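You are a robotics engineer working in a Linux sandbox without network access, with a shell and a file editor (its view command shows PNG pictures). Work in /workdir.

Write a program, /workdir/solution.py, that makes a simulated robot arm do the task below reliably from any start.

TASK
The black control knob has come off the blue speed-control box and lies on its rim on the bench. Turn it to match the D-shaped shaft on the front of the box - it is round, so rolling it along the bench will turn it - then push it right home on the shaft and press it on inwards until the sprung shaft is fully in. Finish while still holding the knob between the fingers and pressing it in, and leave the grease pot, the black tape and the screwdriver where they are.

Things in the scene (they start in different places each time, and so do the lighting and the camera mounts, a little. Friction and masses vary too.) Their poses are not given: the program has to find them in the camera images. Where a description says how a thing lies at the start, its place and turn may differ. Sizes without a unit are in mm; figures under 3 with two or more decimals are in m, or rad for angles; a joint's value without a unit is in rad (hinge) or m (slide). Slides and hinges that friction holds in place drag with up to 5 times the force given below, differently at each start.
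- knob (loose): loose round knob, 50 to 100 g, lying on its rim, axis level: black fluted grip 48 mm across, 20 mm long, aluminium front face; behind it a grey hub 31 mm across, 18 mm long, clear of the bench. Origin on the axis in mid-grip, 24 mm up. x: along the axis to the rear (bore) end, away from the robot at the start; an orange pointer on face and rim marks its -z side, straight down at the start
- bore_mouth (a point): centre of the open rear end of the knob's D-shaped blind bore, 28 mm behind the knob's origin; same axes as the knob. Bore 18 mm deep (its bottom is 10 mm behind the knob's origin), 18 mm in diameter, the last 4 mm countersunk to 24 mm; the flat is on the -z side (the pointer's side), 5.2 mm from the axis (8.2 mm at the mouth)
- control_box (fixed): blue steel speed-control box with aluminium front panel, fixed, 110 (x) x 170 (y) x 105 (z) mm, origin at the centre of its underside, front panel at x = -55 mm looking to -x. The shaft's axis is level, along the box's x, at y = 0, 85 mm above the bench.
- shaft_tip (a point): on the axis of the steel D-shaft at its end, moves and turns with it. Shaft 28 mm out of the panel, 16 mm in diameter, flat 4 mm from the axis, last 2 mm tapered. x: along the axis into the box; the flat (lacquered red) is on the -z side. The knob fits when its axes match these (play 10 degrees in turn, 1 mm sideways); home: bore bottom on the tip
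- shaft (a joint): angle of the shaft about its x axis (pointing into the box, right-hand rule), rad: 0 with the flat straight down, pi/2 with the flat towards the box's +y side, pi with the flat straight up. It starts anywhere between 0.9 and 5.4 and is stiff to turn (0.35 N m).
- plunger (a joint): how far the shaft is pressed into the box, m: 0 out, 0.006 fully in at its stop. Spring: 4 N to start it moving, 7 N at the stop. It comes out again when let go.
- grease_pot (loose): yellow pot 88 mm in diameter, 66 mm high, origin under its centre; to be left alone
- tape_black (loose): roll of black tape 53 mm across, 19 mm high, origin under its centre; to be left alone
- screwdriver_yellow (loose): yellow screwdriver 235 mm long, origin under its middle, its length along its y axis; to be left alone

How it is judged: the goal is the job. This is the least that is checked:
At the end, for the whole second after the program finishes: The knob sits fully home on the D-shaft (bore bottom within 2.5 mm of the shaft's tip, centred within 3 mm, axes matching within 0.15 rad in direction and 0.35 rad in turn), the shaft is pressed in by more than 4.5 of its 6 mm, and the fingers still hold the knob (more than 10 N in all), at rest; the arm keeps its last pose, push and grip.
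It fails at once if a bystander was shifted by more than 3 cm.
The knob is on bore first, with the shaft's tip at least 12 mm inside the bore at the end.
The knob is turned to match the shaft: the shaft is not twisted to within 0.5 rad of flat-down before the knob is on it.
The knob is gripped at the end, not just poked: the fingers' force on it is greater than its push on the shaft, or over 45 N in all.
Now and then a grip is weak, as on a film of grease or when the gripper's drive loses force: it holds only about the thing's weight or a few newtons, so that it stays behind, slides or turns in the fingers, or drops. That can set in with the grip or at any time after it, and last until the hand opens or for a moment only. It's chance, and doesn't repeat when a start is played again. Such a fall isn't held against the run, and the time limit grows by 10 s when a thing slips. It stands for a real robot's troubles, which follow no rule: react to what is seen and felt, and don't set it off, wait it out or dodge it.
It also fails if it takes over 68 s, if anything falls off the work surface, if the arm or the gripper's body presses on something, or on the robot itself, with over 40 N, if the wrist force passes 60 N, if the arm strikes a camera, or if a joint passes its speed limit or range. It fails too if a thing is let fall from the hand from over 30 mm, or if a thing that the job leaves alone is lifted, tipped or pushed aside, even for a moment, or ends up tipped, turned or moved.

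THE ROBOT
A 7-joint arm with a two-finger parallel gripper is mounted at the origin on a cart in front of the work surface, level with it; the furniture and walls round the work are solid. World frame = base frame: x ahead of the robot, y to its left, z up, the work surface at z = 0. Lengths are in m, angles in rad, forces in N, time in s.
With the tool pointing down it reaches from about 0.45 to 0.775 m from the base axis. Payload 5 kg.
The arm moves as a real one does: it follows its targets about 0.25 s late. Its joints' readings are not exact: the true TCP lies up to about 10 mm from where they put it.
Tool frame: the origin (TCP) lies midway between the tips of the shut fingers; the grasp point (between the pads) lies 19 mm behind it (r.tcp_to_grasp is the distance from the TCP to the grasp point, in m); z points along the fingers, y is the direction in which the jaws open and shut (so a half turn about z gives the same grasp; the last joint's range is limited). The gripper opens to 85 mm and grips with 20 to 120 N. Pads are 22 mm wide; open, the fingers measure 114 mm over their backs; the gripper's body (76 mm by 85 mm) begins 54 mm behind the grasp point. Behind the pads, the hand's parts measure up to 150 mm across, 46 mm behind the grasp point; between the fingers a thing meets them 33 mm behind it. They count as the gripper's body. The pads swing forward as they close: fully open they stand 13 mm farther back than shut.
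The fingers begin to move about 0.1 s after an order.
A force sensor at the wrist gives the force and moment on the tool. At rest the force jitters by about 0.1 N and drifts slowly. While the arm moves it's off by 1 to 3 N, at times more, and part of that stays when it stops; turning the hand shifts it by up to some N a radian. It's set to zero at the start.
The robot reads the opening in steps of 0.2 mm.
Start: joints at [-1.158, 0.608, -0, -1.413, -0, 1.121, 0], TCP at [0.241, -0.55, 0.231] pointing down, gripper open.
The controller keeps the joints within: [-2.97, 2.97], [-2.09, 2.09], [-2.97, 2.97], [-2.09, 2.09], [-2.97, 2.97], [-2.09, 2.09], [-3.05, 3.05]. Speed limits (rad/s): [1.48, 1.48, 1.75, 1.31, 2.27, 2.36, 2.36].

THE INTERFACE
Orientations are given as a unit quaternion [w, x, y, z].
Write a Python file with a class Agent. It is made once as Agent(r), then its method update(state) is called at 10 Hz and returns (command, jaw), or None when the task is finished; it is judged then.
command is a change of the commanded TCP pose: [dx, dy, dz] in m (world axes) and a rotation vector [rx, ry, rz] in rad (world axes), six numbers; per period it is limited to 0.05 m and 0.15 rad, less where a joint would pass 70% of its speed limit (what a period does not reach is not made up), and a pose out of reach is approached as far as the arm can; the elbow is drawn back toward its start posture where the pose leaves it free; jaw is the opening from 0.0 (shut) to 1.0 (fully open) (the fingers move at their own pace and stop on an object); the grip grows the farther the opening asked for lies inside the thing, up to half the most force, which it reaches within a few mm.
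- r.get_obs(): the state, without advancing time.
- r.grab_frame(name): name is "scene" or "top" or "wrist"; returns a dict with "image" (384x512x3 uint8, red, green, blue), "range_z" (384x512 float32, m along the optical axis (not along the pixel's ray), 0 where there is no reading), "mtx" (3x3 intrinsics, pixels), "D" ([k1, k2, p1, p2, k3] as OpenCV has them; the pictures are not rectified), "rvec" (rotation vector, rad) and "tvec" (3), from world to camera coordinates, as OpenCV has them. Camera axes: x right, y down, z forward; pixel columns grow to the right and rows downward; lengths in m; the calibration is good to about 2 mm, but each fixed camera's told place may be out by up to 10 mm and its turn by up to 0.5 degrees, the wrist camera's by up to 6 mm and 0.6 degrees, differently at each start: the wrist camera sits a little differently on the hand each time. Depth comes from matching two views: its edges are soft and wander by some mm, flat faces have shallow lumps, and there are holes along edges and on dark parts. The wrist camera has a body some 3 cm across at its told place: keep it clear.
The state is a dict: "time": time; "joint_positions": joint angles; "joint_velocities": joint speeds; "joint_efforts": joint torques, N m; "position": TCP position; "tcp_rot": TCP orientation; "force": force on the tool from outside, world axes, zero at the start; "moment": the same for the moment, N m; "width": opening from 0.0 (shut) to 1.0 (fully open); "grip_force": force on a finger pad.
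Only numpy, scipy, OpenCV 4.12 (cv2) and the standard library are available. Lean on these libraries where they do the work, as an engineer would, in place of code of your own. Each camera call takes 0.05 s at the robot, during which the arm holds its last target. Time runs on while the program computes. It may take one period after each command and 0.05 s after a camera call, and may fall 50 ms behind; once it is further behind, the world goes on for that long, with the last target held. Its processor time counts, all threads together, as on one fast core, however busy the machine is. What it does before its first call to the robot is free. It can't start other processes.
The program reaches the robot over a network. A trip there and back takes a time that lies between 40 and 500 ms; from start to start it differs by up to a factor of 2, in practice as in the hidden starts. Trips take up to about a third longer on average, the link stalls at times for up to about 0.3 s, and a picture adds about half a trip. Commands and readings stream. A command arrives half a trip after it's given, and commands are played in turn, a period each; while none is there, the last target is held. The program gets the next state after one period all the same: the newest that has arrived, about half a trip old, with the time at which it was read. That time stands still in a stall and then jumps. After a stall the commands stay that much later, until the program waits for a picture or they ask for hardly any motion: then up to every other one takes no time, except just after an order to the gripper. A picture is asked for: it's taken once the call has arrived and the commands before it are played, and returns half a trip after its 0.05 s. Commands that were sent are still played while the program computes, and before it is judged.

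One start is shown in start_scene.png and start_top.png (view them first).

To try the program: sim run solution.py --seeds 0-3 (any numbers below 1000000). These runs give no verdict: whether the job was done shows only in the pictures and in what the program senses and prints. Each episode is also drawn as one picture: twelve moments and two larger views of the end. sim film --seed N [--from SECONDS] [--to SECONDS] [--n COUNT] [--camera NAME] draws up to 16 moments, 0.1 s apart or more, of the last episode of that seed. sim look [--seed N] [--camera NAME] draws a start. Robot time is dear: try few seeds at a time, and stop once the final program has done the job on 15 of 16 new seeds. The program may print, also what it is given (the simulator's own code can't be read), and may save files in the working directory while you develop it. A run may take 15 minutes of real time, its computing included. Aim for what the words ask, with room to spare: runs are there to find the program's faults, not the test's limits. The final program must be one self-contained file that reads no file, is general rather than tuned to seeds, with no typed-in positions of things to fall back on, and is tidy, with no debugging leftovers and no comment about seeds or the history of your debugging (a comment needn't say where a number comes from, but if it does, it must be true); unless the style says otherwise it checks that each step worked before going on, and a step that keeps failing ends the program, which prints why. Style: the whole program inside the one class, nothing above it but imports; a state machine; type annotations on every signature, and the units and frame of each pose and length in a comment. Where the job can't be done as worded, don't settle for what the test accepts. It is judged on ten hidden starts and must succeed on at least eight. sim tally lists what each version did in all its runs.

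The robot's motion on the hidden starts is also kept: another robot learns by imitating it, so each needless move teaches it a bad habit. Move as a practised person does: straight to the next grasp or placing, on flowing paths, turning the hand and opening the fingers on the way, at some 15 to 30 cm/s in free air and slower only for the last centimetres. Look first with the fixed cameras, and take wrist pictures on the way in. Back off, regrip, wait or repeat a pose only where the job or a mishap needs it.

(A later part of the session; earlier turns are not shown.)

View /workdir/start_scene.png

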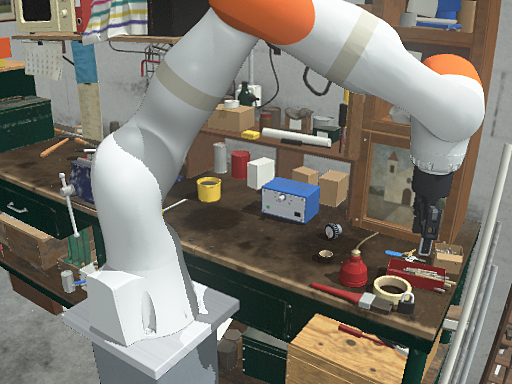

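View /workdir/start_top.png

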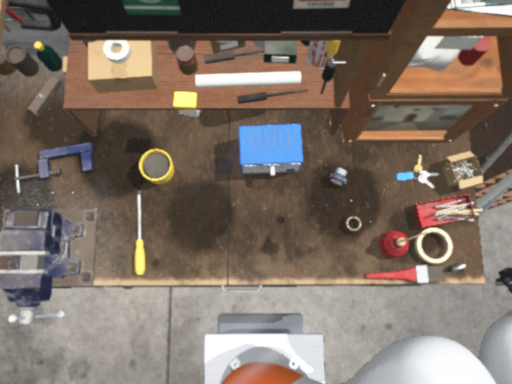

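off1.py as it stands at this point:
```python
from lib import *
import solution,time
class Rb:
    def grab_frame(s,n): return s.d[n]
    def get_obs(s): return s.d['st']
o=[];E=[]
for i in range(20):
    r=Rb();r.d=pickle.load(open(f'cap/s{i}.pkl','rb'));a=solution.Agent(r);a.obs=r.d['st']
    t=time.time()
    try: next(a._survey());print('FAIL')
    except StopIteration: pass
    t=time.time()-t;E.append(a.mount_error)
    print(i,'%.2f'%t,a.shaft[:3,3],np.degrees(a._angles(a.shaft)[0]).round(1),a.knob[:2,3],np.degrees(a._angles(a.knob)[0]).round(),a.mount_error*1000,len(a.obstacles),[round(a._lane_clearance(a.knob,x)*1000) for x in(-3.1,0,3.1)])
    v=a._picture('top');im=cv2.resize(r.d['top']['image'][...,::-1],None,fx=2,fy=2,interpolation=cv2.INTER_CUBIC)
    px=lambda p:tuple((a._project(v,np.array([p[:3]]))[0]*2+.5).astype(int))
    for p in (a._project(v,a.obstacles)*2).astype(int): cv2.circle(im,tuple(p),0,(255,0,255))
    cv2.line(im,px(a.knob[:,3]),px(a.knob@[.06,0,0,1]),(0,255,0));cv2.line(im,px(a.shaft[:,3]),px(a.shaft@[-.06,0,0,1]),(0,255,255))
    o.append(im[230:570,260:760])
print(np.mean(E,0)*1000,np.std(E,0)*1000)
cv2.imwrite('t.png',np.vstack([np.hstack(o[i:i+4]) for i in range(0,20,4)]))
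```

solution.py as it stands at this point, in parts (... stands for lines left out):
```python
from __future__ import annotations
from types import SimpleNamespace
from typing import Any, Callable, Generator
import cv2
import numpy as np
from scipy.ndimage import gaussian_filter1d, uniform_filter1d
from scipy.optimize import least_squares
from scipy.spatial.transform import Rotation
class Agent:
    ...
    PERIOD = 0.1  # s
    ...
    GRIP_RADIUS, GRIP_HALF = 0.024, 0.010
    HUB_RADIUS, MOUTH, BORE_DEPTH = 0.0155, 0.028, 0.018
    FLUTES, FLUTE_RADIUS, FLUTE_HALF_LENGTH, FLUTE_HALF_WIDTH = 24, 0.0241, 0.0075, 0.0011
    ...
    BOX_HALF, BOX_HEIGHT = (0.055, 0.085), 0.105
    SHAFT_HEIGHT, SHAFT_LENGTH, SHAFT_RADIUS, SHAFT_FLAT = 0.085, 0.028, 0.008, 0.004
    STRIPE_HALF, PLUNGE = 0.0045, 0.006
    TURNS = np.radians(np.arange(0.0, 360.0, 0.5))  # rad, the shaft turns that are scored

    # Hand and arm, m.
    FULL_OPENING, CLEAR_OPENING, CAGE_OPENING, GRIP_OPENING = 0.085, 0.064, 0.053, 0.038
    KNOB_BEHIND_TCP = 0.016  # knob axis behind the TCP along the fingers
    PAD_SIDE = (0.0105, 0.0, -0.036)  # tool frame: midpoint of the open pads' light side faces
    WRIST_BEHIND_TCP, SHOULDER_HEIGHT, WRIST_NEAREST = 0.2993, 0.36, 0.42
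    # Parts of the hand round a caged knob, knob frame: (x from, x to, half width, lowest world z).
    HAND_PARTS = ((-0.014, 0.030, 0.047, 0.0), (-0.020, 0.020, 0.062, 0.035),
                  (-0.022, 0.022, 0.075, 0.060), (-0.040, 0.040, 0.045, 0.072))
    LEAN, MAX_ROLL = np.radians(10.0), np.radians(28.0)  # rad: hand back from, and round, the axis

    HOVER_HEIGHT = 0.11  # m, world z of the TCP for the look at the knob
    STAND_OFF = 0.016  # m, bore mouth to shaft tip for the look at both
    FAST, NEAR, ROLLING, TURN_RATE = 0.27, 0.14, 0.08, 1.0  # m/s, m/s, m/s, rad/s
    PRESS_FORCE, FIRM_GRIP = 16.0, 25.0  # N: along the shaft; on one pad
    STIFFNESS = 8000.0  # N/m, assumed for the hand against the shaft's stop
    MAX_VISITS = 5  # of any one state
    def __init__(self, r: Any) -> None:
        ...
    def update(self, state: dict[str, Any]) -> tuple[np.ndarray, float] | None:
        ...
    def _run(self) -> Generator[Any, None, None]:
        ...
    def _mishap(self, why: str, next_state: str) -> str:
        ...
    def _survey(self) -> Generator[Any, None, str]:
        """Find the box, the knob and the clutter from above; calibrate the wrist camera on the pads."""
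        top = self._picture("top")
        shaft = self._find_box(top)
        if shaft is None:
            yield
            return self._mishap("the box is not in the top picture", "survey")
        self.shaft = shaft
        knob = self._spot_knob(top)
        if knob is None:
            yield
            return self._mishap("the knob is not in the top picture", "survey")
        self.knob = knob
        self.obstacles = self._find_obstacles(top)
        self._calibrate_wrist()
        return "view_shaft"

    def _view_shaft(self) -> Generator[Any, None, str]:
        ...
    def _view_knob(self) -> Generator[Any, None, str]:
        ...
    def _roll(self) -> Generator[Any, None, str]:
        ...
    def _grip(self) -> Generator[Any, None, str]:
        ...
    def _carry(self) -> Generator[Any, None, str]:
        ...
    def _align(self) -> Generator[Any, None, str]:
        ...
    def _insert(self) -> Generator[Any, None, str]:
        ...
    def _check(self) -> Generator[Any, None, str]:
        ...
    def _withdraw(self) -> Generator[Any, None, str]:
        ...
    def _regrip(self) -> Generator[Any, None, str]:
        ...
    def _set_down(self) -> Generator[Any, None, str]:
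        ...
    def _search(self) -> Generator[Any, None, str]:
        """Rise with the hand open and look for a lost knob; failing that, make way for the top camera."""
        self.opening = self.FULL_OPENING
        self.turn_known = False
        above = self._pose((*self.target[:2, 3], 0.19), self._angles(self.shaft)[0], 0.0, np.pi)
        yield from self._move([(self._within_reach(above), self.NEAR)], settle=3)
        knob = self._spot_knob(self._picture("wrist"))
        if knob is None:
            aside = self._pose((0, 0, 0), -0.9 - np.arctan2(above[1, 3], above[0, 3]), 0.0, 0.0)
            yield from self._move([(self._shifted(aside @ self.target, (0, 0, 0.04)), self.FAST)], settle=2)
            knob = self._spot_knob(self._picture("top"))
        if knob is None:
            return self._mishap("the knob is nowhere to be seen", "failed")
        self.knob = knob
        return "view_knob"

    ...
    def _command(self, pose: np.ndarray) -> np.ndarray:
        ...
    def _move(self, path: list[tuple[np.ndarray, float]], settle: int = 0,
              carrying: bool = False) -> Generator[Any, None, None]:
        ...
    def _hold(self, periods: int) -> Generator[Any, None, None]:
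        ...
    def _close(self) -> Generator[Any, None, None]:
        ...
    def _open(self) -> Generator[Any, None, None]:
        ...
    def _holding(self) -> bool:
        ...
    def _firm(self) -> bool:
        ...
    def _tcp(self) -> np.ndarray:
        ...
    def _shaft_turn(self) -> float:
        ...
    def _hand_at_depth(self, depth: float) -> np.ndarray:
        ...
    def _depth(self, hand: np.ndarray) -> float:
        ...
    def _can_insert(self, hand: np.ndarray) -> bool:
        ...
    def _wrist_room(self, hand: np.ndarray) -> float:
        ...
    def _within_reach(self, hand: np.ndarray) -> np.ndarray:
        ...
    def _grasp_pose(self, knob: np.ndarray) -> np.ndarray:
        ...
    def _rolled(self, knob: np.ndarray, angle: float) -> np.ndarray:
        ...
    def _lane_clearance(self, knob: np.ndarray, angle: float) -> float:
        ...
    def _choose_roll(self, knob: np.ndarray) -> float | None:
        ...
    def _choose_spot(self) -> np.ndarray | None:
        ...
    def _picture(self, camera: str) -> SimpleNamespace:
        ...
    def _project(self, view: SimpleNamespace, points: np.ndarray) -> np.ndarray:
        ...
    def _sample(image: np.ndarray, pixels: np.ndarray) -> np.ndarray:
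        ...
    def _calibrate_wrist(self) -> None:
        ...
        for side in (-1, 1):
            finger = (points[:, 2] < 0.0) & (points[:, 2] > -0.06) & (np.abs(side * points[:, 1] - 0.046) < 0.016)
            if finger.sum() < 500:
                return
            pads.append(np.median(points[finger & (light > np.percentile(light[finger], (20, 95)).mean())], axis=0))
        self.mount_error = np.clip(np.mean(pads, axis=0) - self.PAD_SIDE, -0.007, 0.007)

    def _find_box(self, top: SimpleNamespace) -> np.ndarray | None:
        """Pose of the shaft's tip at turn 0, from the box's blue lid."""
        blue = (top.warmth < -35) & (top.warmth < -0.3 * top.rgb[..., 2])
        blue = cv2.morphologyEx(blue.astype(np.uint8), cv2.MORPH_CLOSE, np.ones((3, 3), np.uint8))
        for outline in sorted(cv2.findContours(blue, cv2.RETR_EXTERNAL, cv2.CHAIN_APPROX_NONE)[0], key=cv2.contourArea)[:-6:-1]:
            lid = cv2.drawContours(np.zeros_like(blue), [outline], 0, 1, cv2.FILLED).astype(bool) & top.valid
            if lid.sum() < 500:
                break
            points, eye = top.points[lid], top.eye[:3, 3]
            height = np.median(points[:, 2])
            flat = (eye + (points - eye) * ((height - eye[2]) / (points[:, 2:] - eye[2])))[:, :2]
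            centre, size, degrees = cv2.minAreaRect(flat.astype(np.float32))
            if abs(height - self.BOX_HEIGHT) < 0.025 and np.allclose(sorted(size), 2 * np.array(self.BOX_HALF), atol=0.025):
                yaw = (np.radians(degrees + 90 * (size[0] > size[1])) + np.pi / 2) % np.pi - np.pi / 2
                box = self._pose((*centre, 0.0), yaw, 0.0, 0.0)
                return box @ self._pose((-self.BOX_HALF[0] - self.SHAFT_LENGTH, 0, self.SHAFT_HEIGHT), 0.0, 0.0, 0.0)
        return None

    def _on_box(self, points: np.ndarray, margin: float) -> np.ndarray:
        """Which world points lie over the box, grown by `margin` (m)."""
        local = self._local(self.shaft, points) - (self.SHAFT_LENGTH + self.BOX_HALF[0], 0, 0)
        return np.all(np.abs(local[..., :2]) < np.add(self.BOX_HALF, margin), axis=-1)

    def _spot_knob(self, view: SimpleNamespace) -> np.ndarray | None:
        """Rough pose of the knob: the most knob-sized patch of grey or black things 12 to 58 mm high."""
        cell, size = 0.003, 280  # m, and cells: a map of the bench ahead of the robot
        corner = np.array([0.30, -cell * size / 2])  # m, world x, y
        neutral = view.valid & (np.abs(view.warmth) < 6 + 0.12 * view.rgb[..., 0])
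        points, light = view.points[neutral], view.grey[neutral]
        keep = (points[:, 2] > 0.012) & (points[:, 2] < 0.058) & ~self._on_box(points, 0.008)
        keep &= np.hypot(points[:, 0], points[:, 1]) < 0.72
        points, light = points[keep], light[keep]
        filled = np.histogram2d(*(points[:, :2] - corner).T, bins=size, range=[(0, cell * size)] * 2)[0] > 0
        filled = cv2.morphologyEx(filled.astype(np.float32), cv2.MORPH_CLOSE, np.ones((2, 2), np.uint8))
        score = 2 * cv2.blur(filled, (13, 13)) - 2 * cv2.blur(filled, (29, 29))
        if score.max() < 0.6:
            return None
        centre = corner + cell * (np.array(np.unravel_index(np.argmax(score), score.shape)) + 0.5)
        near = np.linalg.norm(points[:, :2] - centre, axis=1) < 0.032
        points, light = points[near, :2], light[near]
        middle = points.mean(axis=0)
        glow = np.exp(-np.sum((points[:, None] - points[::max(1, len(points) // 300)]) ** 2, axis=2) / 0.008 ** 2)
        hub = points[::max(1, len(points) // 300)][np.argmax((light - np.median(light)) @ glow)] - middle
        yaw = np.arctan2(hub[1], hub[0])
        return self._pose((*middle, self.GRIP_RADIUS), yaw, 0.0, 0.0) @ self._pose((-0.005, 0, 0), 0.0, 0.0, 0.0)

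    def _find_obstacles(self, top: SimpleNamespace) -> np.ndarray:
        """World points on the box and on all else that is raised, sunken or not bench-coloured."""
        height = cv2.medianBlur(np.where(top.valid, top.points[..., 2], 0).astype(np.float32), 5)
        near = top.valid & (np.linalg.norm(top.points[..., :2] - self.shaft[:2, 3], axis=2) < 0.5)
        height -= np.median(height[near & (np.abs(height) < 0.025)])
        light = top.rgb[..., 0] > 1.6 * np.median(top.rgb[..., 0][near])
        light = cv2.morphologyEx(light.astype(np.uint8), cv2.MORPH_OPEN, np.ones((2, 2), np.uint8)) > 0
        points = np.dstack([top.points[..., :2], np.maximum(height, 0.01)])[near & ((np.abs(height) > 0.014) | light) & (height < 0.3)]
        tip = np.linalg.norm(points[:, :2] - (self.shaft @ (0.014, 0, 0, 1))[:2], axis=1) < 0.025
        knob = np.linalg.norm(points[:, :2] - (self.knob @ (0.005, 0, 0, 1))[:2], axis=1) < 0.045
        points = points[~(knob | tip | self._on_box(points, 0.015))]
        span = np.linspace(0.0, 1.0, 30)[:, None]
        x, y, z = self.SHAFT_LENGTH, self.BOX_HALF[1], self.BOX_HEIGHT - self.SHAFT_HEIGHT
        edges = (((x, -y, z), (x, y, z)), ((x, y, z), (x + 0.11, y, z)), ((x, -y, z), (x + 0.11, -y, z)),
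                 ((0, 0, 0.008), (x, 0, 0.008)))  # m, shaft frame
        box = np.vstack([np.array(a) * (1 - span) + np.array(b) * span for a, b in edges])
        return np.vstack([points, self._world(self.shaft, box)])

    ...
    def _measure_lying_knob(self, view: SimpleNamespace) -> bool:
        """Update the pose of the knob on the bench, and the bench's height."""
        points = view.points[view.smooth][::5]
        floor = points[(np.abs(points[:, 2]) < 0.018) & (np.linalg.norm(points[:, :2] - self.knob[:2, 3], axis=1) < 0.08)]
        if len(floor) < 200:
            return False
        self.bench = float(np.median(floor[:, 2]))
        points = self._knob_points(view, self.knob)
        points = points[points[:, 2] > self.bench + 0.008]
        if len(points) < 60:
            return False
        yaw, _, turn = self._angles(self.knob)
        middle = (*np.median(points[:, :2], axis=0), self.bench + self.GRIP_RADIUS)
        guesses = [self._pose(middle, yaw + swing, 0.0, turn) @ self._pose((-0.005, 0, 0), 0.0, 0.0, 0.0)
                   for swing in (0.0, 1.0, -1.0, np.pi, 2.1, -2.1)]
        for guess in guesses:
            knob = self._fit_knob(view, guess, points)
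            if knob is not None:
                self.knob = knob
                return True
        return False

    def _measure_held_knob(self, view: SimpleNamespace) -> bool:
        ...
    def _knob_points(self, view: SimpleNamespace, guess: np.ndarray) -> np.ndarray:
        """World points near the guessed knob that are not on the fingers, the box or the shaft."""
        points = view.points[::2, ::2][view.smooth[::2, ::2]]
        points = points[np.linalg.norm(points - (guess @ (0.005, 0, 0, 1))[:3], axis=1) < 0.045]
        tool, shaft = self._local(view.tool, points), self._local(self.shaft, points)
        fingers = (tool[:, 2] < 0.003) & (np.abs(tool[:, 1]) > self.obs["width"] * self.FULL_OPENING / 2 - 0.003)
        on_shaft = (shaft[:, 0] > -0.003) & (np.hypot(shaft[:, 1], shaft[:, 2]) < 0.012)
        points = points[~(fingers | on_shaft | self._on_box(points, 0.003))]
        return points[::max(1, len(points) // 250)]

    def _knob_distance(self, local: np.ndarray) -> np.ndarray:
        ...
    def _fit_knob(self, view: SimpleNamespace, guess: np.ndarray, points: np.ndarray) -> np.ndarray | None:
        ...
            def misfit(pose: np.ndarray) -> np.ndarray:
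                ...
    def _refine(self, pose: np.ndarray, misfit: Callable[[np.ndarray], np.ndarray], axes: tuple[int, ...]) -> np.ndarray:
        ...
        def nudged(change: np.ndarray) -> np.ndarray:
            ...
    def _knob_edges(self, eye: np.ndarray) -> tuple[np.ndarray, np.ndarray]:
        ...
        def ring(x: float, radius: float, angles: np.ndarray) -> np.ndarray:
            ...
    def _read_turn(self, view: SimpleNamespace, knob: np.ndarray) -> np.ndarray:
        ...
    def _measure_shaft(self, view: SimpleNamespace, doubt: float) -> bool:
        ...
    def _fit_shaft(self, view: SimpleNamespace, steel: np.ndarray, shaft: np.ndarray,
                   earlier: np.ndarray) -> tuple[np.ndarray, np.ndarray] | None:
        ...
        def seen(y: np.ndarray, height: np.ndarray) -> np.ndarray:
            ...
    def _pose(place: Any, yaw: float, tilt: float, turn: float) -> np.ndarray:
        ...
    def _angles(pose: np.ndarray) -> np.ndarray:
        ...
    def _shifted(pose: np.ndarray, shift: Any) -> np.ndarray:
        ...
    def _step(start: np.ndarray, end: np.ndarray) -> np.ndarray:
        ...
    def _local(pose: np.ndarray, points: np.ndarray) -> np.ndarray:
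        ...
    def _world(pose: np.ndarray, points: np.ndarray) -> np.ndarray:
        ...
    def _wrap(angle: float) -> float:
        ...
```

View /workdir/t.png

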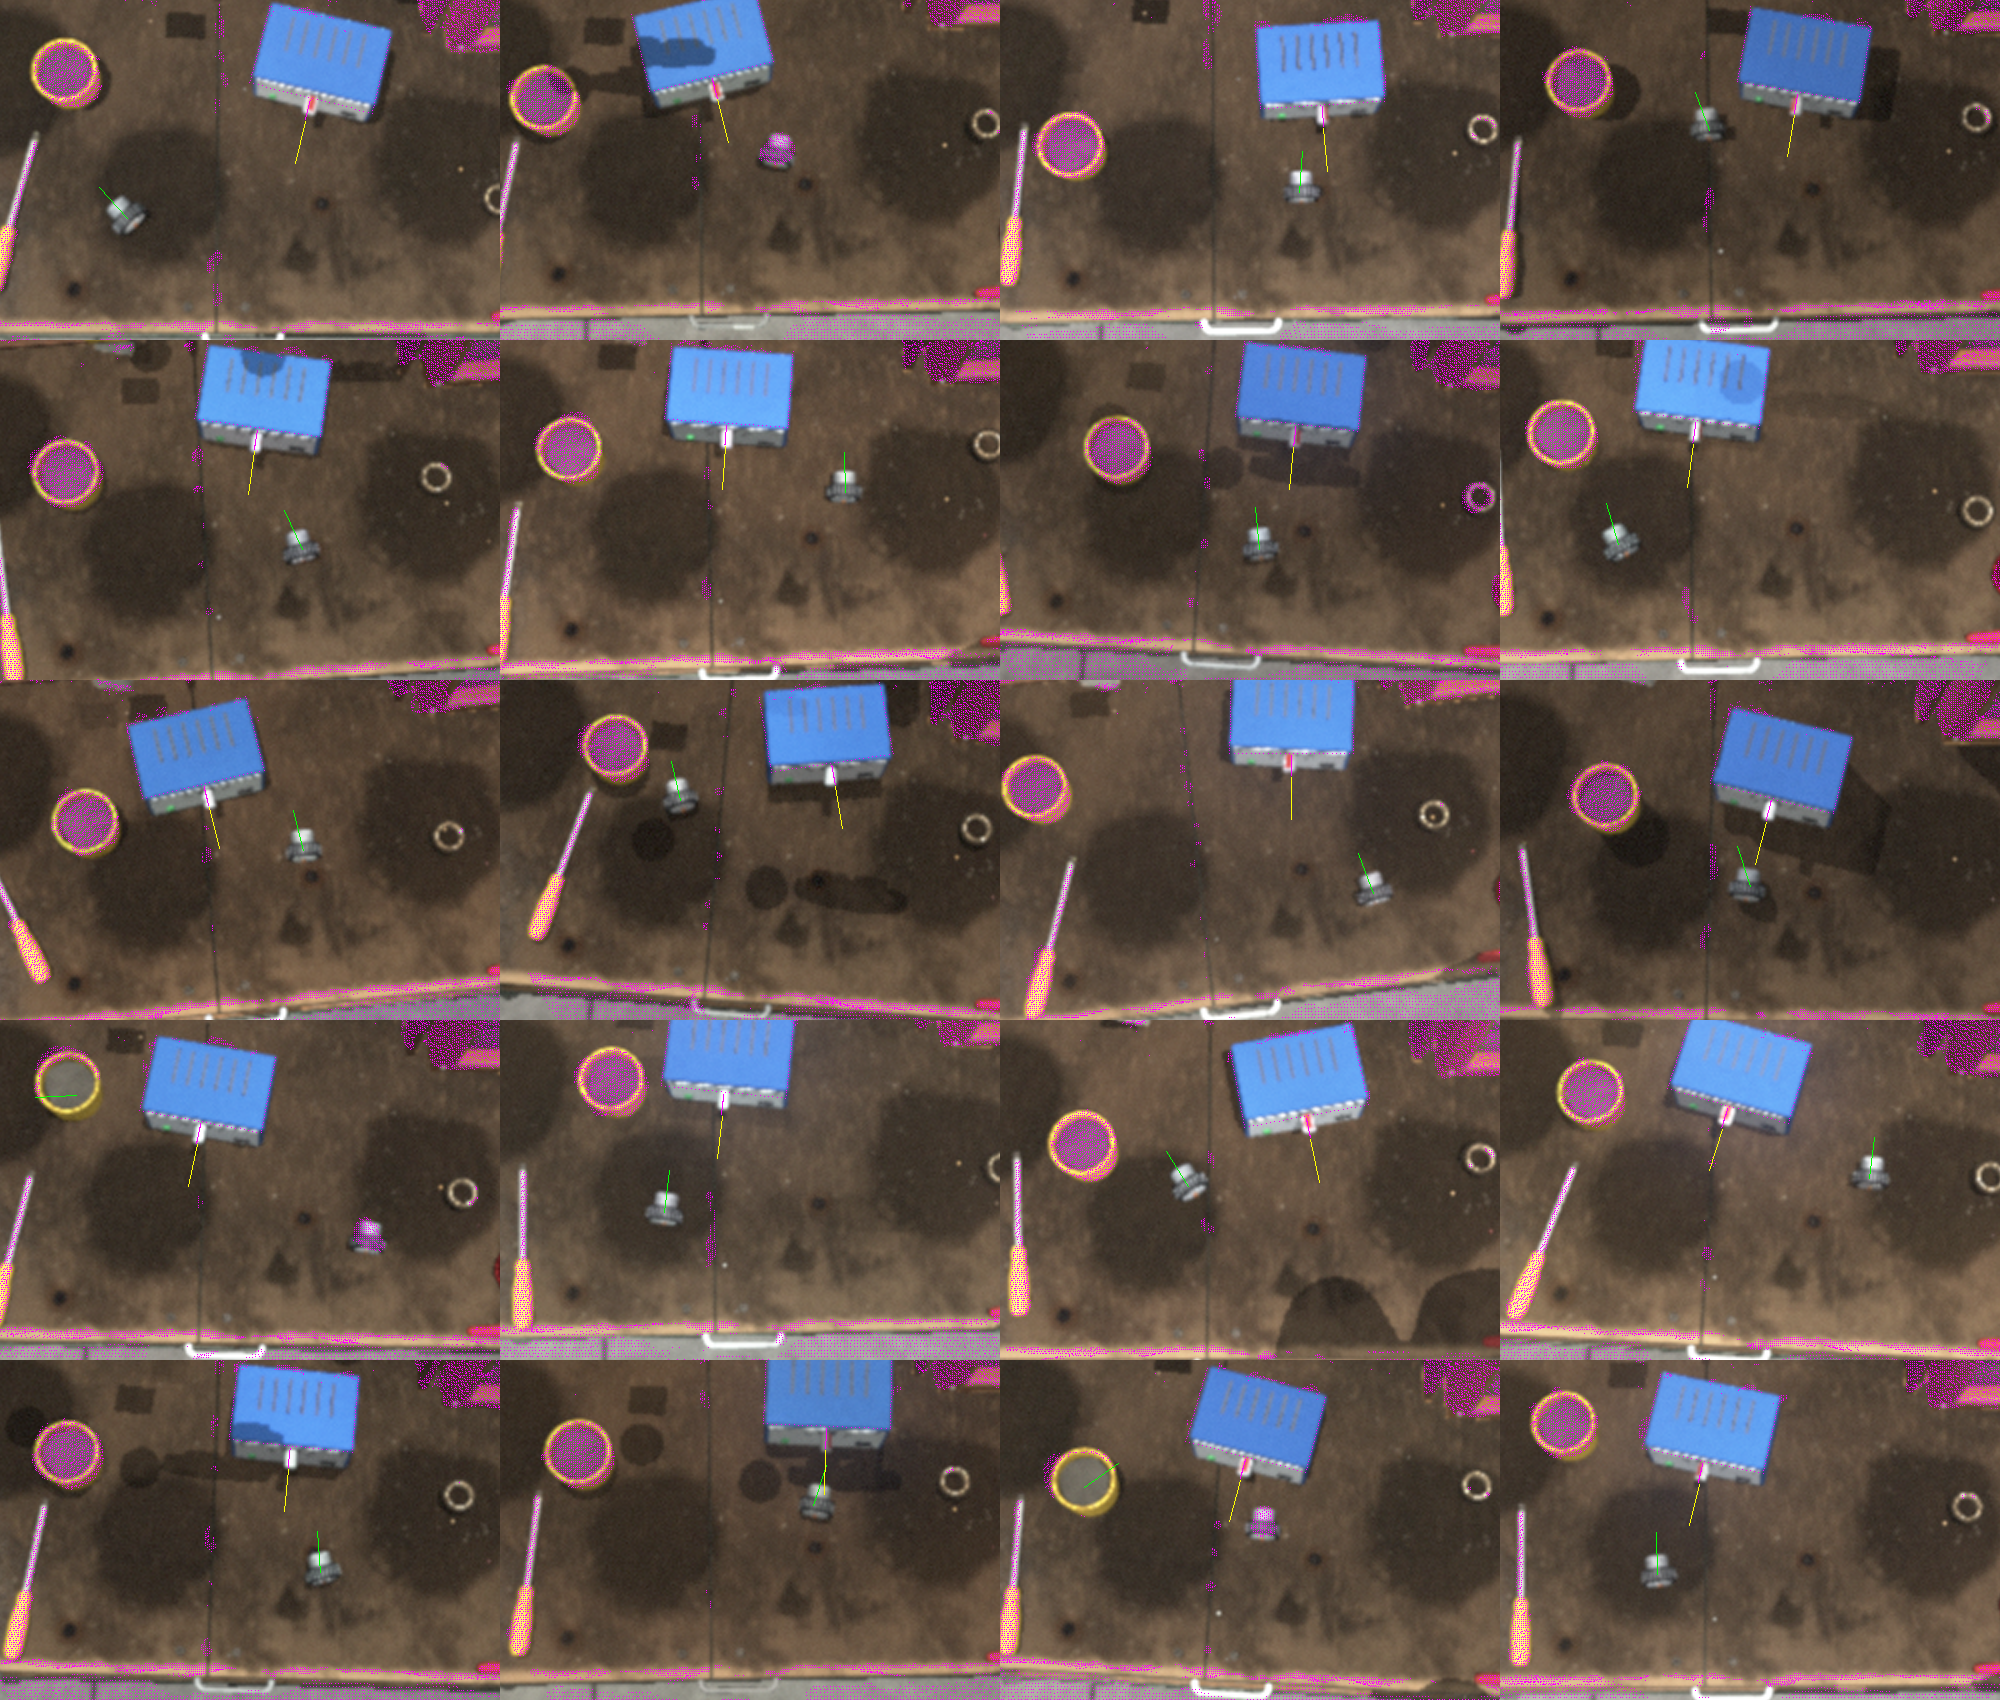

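```bash
cd /workdir; cat > ed.py <<'E'
def rep(*pairs,f='solution.py'):
    s=open(f).read()
    for a,b in zip(pairs[::2],pairs[1::2]):
        assert s.count(a)==1,(s.count(a),a)
        s=s.replace(a,b)
    open(f,'w').write(s)
def func(name,new,f='solution.py'):
    import re
    s=open(f).read()
    m=re.search(r'^    def %s\(.*?(?=^    (def |@|# ---)|\Z)'%name,s,re.S|re.M);assert m,name
    s=s[:m.start()]+(new.strip('\n')+'\n\n' if new.strip() else '')+s[m.end():]
    open(f,'w').write(s)
E
python3 - <<'E'
from ed import *
rep("(0.0105, 0.0, -0.036)","(0.0105, 0.0, -0.041)")
func('_find_box','''
    def _find_box(self, top: SimpleNamespace) -> np.ndarray | None:
        """Pose of the shaft's tip at turn 0, from the box's blue lid."""
        blue = ((top.warmth < -35) & (top.warmth < -0.3 * top.rgb[..., 2])).astype(np.uint8)
        blue = cv2.morphologyEx(cv2.morphologyEx(blue, cv2.MORPH_CLOSE, np.ones((3, 3))), cv2.MORPH_OPEN, np.ones((5, 5)))
        for outline in cv2.findContours(blue, cv2.RETR_EXTERNAL, cv2.CHAIN_APPROX_NONE)[0]:
            if cv2.contourArea(outline) < 500:
                continue
            lid = cv2.drawContours(np.zeros_like(blue), [outline], 0, 1, cv2.FILLED).astype(bool)
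            height = np.median(top.points[lid & top.valid, 2])
            rays, eye = self.rays["top"][lid] @ top.eye[:3, :3].T, top.eye[:3, 3]
            flat = (eye + rays * (height - eye[2]) / rays[:, 2:])[:, :2]
            variances, axes = np.linalg.eigh(np.cov(flat.T))
            if abs(height - self.BOX_HEIGHT) < 0.03 and np.allclose(np.sqrt(3 * variances), self.BOX_HALF, atol=0.012):
                box = self._pose((*flat.mean(axis=0), 0.0), np.arctan(axes[1, 0] / axes[0, 0]), 0.0, 0.0)
                return box @ self._pose((-self.BOX_HALF[0] - self.SHAFT_LENGTH, 0, self.SHAFT_HEIGHT), 0.0, 0.0, 0.0)
        return None
''')
func('_spot_knob','''
    def _spot_knob(self, view: SimpleNamespace) -> np.ndarray | None:
        """Rough pose of the knob: a lone, knob-sized, raised patch of grey and black."""
        cell, size = 0.003, 280  # m, and cells: a map of the bench ahead of the robot
        corner = np.array([0.30, -cell * size / 2])  # m, world x, y

        def mapped(points: np.ndarray) -> np.ndarray:
            filled = np.histogram2d(*(points[:, :2] - corner).T, bins=size, range=[(0, cell * size)] * 2)[0] > 0
            return cv2.morphologyEx(filled.astype(np.float32), cv2.MORPH_CLOSE, np.ones((2, 2)))

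        height = view.points[..., 2] - self._bench_height(view, self.shaft[:2, 3], 0.3)
        raised = view.valid & (height > 0.012) & (height < 0.08)
        neutral = raised & (height < 0.065) & (np.abs(view.warmth) < 6 + 0.12 * view.rgb[..., 0])
        points, light = view.points[neutral], view.grey[neutral]
        keep = ~self._on_box(points, 0.008) & (np.hypot(points[:, 0], points[:, 1]) < 0.72)
        points, light = points[keep], light[keep]
        grey, coloured = mapped(points), mapped(view.points[raised & (view.warmth > 0.5 * view.rgb[..., 0])])
        score = 2 * cv2.blur(grey, (13, 13)) - 2 * cv2.blur(grey, (29, 29)) - 5 * cv2.blur(coloured, (29, 29))
        if score.max() < 0.6:
            return None
        centre = corner + cell * (np.array(np.unravel_index(np.argmax(score), score.shape)) + 0.5)
        near = np.flatnonzero(np.linalg.norm(points[:, :2] - centre, axis=1) < 0.032)
        near = near[::max(1, len(near) // 300)]
        points, light = points[near, :2], light[near]
        middle = points.mean(axis=0)
        glow = (light - np.median(light)) @ np.exp(-np.sum((points[:, None] - points) ** 2, axis=2) / 0.008 ** 2)
        hub = points[glow > 0.6 * glow.max()].mean(axis=0) - middle
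        return self._pose((*middle, self.GRIP_RADIUS), np.arctan2(hub[1], hub[0]), 0.0, 0.0) @ self._pose((-0.005, 0, 0), 0.0, 0.0, 0.0)

    def _bench_height(self, view: SimpleNamespace, place: np.ndarray, radius: float) -> float:
        """World z (m) at which this picture shows the bench within `radius` (m) of a world x, y."""
        points = view.points[::3, ::3][view.valid[::3, ::3]]
        heights = points[(np.abs(points[:, 2]) < 0.025) & (np.linalg.norm(points[:, :2] - place, axis=1) < radius), 2]
        return float(np.median(heights)) if len(heights) > 50 else self.bench
''')
rep('''        height -= np.median(height[near & (np.abs(height) < 0.025)])
''','''        height -= self._bench_height(top, self.shaft[:2, 3], 0.3)
''','''        light = cv2.morphologyEx(light.astype(np.uint8), cv2.MORPH_OPEN, np.ones((2, 2), np.uint8)) > 0
''','''        _, labels, stats, _ = cv2.connectedComponentsWithStats(light.astype(np.uint8))
        light = cv2.dilate((light & (stats[labels, cv2.CC_STAT_AREA] >= 8)).astype(np.uint8), np.ones((5, 5))) > 0
''',"(np.abs(height) > 0.014) | light) & (height < 0.3)]","(height > 0.018) | light) & (height < 0.3)][::3]",
'''        points = view.points[view.smooth][::5]
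        floor = points[(np.abs(points[:, 2]) < 0.018) & (np.linalg.norm(points[:, :2] - self.knob[:2, 3], axis=1) < 0.08)]
        if len(floor) < 200:
            return False
        self.bench = float(np.median(floor[:, 2]))
''','''        self.bench = self._bench_height(view, self.knob[:2, 3], 0.08)
''',"near = top.valid & (np.linalg.norm(top.points[..., :2] - self.shaft[:2, 3], axis=2) < 0.5)","near = top.valid & (np.linalg.norm(top.points[..., :2] - self.shaft[:2, 3], axis=2) < 0.55) & (height > -0.05)",
"axis=1) < 0.045\n        points = points[~(knob","axis=1) < 0.048\n        points = points[~(knob")
E
python3 off1.py
```

View /workdir/t.png

```text
0 0.12 [ 0.5736 -0.0276  0.085 ] -13.9 [0.4455 0.2203] 57.0 [-2.4718  1.896  -0.3787] 11375 [30, 91, 91]
1 0.11 [0.5572 0.0837 0.085 ] 12.6 [0.4919 0.0041] -19.0 [-1.5668 -4.3036  0.2491] 10988 [5, 30, 30]
2 0.10 [ 0.5416 -0.0641  0.085 ] 2.8 [ 0.4546 -0.032 ] -1.0 [ 1.4436 -0.0474 -1.4582] 10198 [52, 52, 52]
3 0.10 [ 0.5593 -0.0213  0.085 ] -12.0 [0.5559 0.0998] 24.0 [-4.2246  0.6256  1.3861] 10636 [0, 0, 0]
4 0.10 [0.5777 0.0201 0.085 ] -12.0 [ 0.4471 -0.0323] 13.0 [ 1.8089 -0.2326  5.5062] 10750 [94, 94, 92]
5 0.10 [0.5771 0.0689 0.085 ] -6.4 [ 0.5188 -0.0992] -8.0 [5.1274 1.1662 2.8973] 10184 [32, 52, 52]
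6 0.10 [ 0.5628 -0.0293  0.085 ] -2.7 [0.4249 0.0113] 2.0 [ 1.0447  1.5417 -4.1189] 10912 [92, 97, 97]
7 0.09 [0.5717 0.0917 0.085 ] -7.8 [0.441  0.1981] 29.0 [ 0.636  -2.0887  0.4096] 10782 [27, 94, 48]
8 0.10 [0.5545 0.0812 0.085 ] 7.8 [ 0.4942 -0.0456] 4.0 [-0.8139 -2.494  -0.3577] 11032 [38, 71, 71]
9 0.09 [ 0.5908 -0.052   0.085 ] 8.5 [0.5698 0.1596] 23.0 [ 0.7751  2.1193 -0.7876] 10796 [11, 28, 0]
10 0.11 [ 0.5837 -0.0413  0.085 ] -10.0 [ 0.4077 -0.1389] -1.0 [-2.6133 -4.0076  4.0438] 9980 [78, 78, 47]
11 0.11 [0.5352 0.0182 0.085 ] -13.5 [0.4503 0.0401] 21.0 [-3.7235  1.0887  1.7045] 11240 [-1000, 37, 19]
12 0.11 [0.5518 0.1078 0.085 ] -9.5 [ 0.4257 -0.132 ] -6.0 [ 2.5276 -0.3899 -2.3169] 10551 [79, 79, 40]
13 0.11 [0.5877 0.0849 0.085 ] -6.9 [0.4569 0.1723] -10.0 [ 0.0545  2.6617 -0.7756] 10308 [75, 106, 106]
14 0.11 [ 0.5762 -0.0317  0.085 ] 11.3 [0.515  0.1331] 36.0 [-2.5194  1.3022  1.1506] 10996 [29, 29, 0]
15 0.13 [0.5729 0.0858 0.085 ] -12.9 [ 0.5215 -0.1196] -7.0 [ 1.9938 -5.5771 -2.6238] 11416 [14, 56, 27]
16 0.11 [ 0.5579 -0.0153  0.085 ] -4.4 [ 0.4222 -0.0636] 4.0 [-2.2205 -1.3733 -1.8542] 10952 [99, 99, 99]
17 0.11 [ 0.5691 -0.0568  0.085 ] -3.8 [ 0.5065 -0.0425] -17.0 [ 4.278  -1.3008 -3.2316] 10960 [32, 32, 32]
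18 0.11 [0.5613 0.0673 0.085 ] -12.0 [0.5014 0.0341] 8.0 [-2.3195  0.6549 -3.2409] 10633 [32, 32, 30]
19 0.11 [0.5658 0.1139 0.085 ] -12.4 [0.4424 0.1764] 9.0 [-1.1117 -3.2529  1.0054] 10454 [66, 88, 80]
[-0.1948 -0.6006 -0.1396] [2.523  2.3025 2.4422]
```

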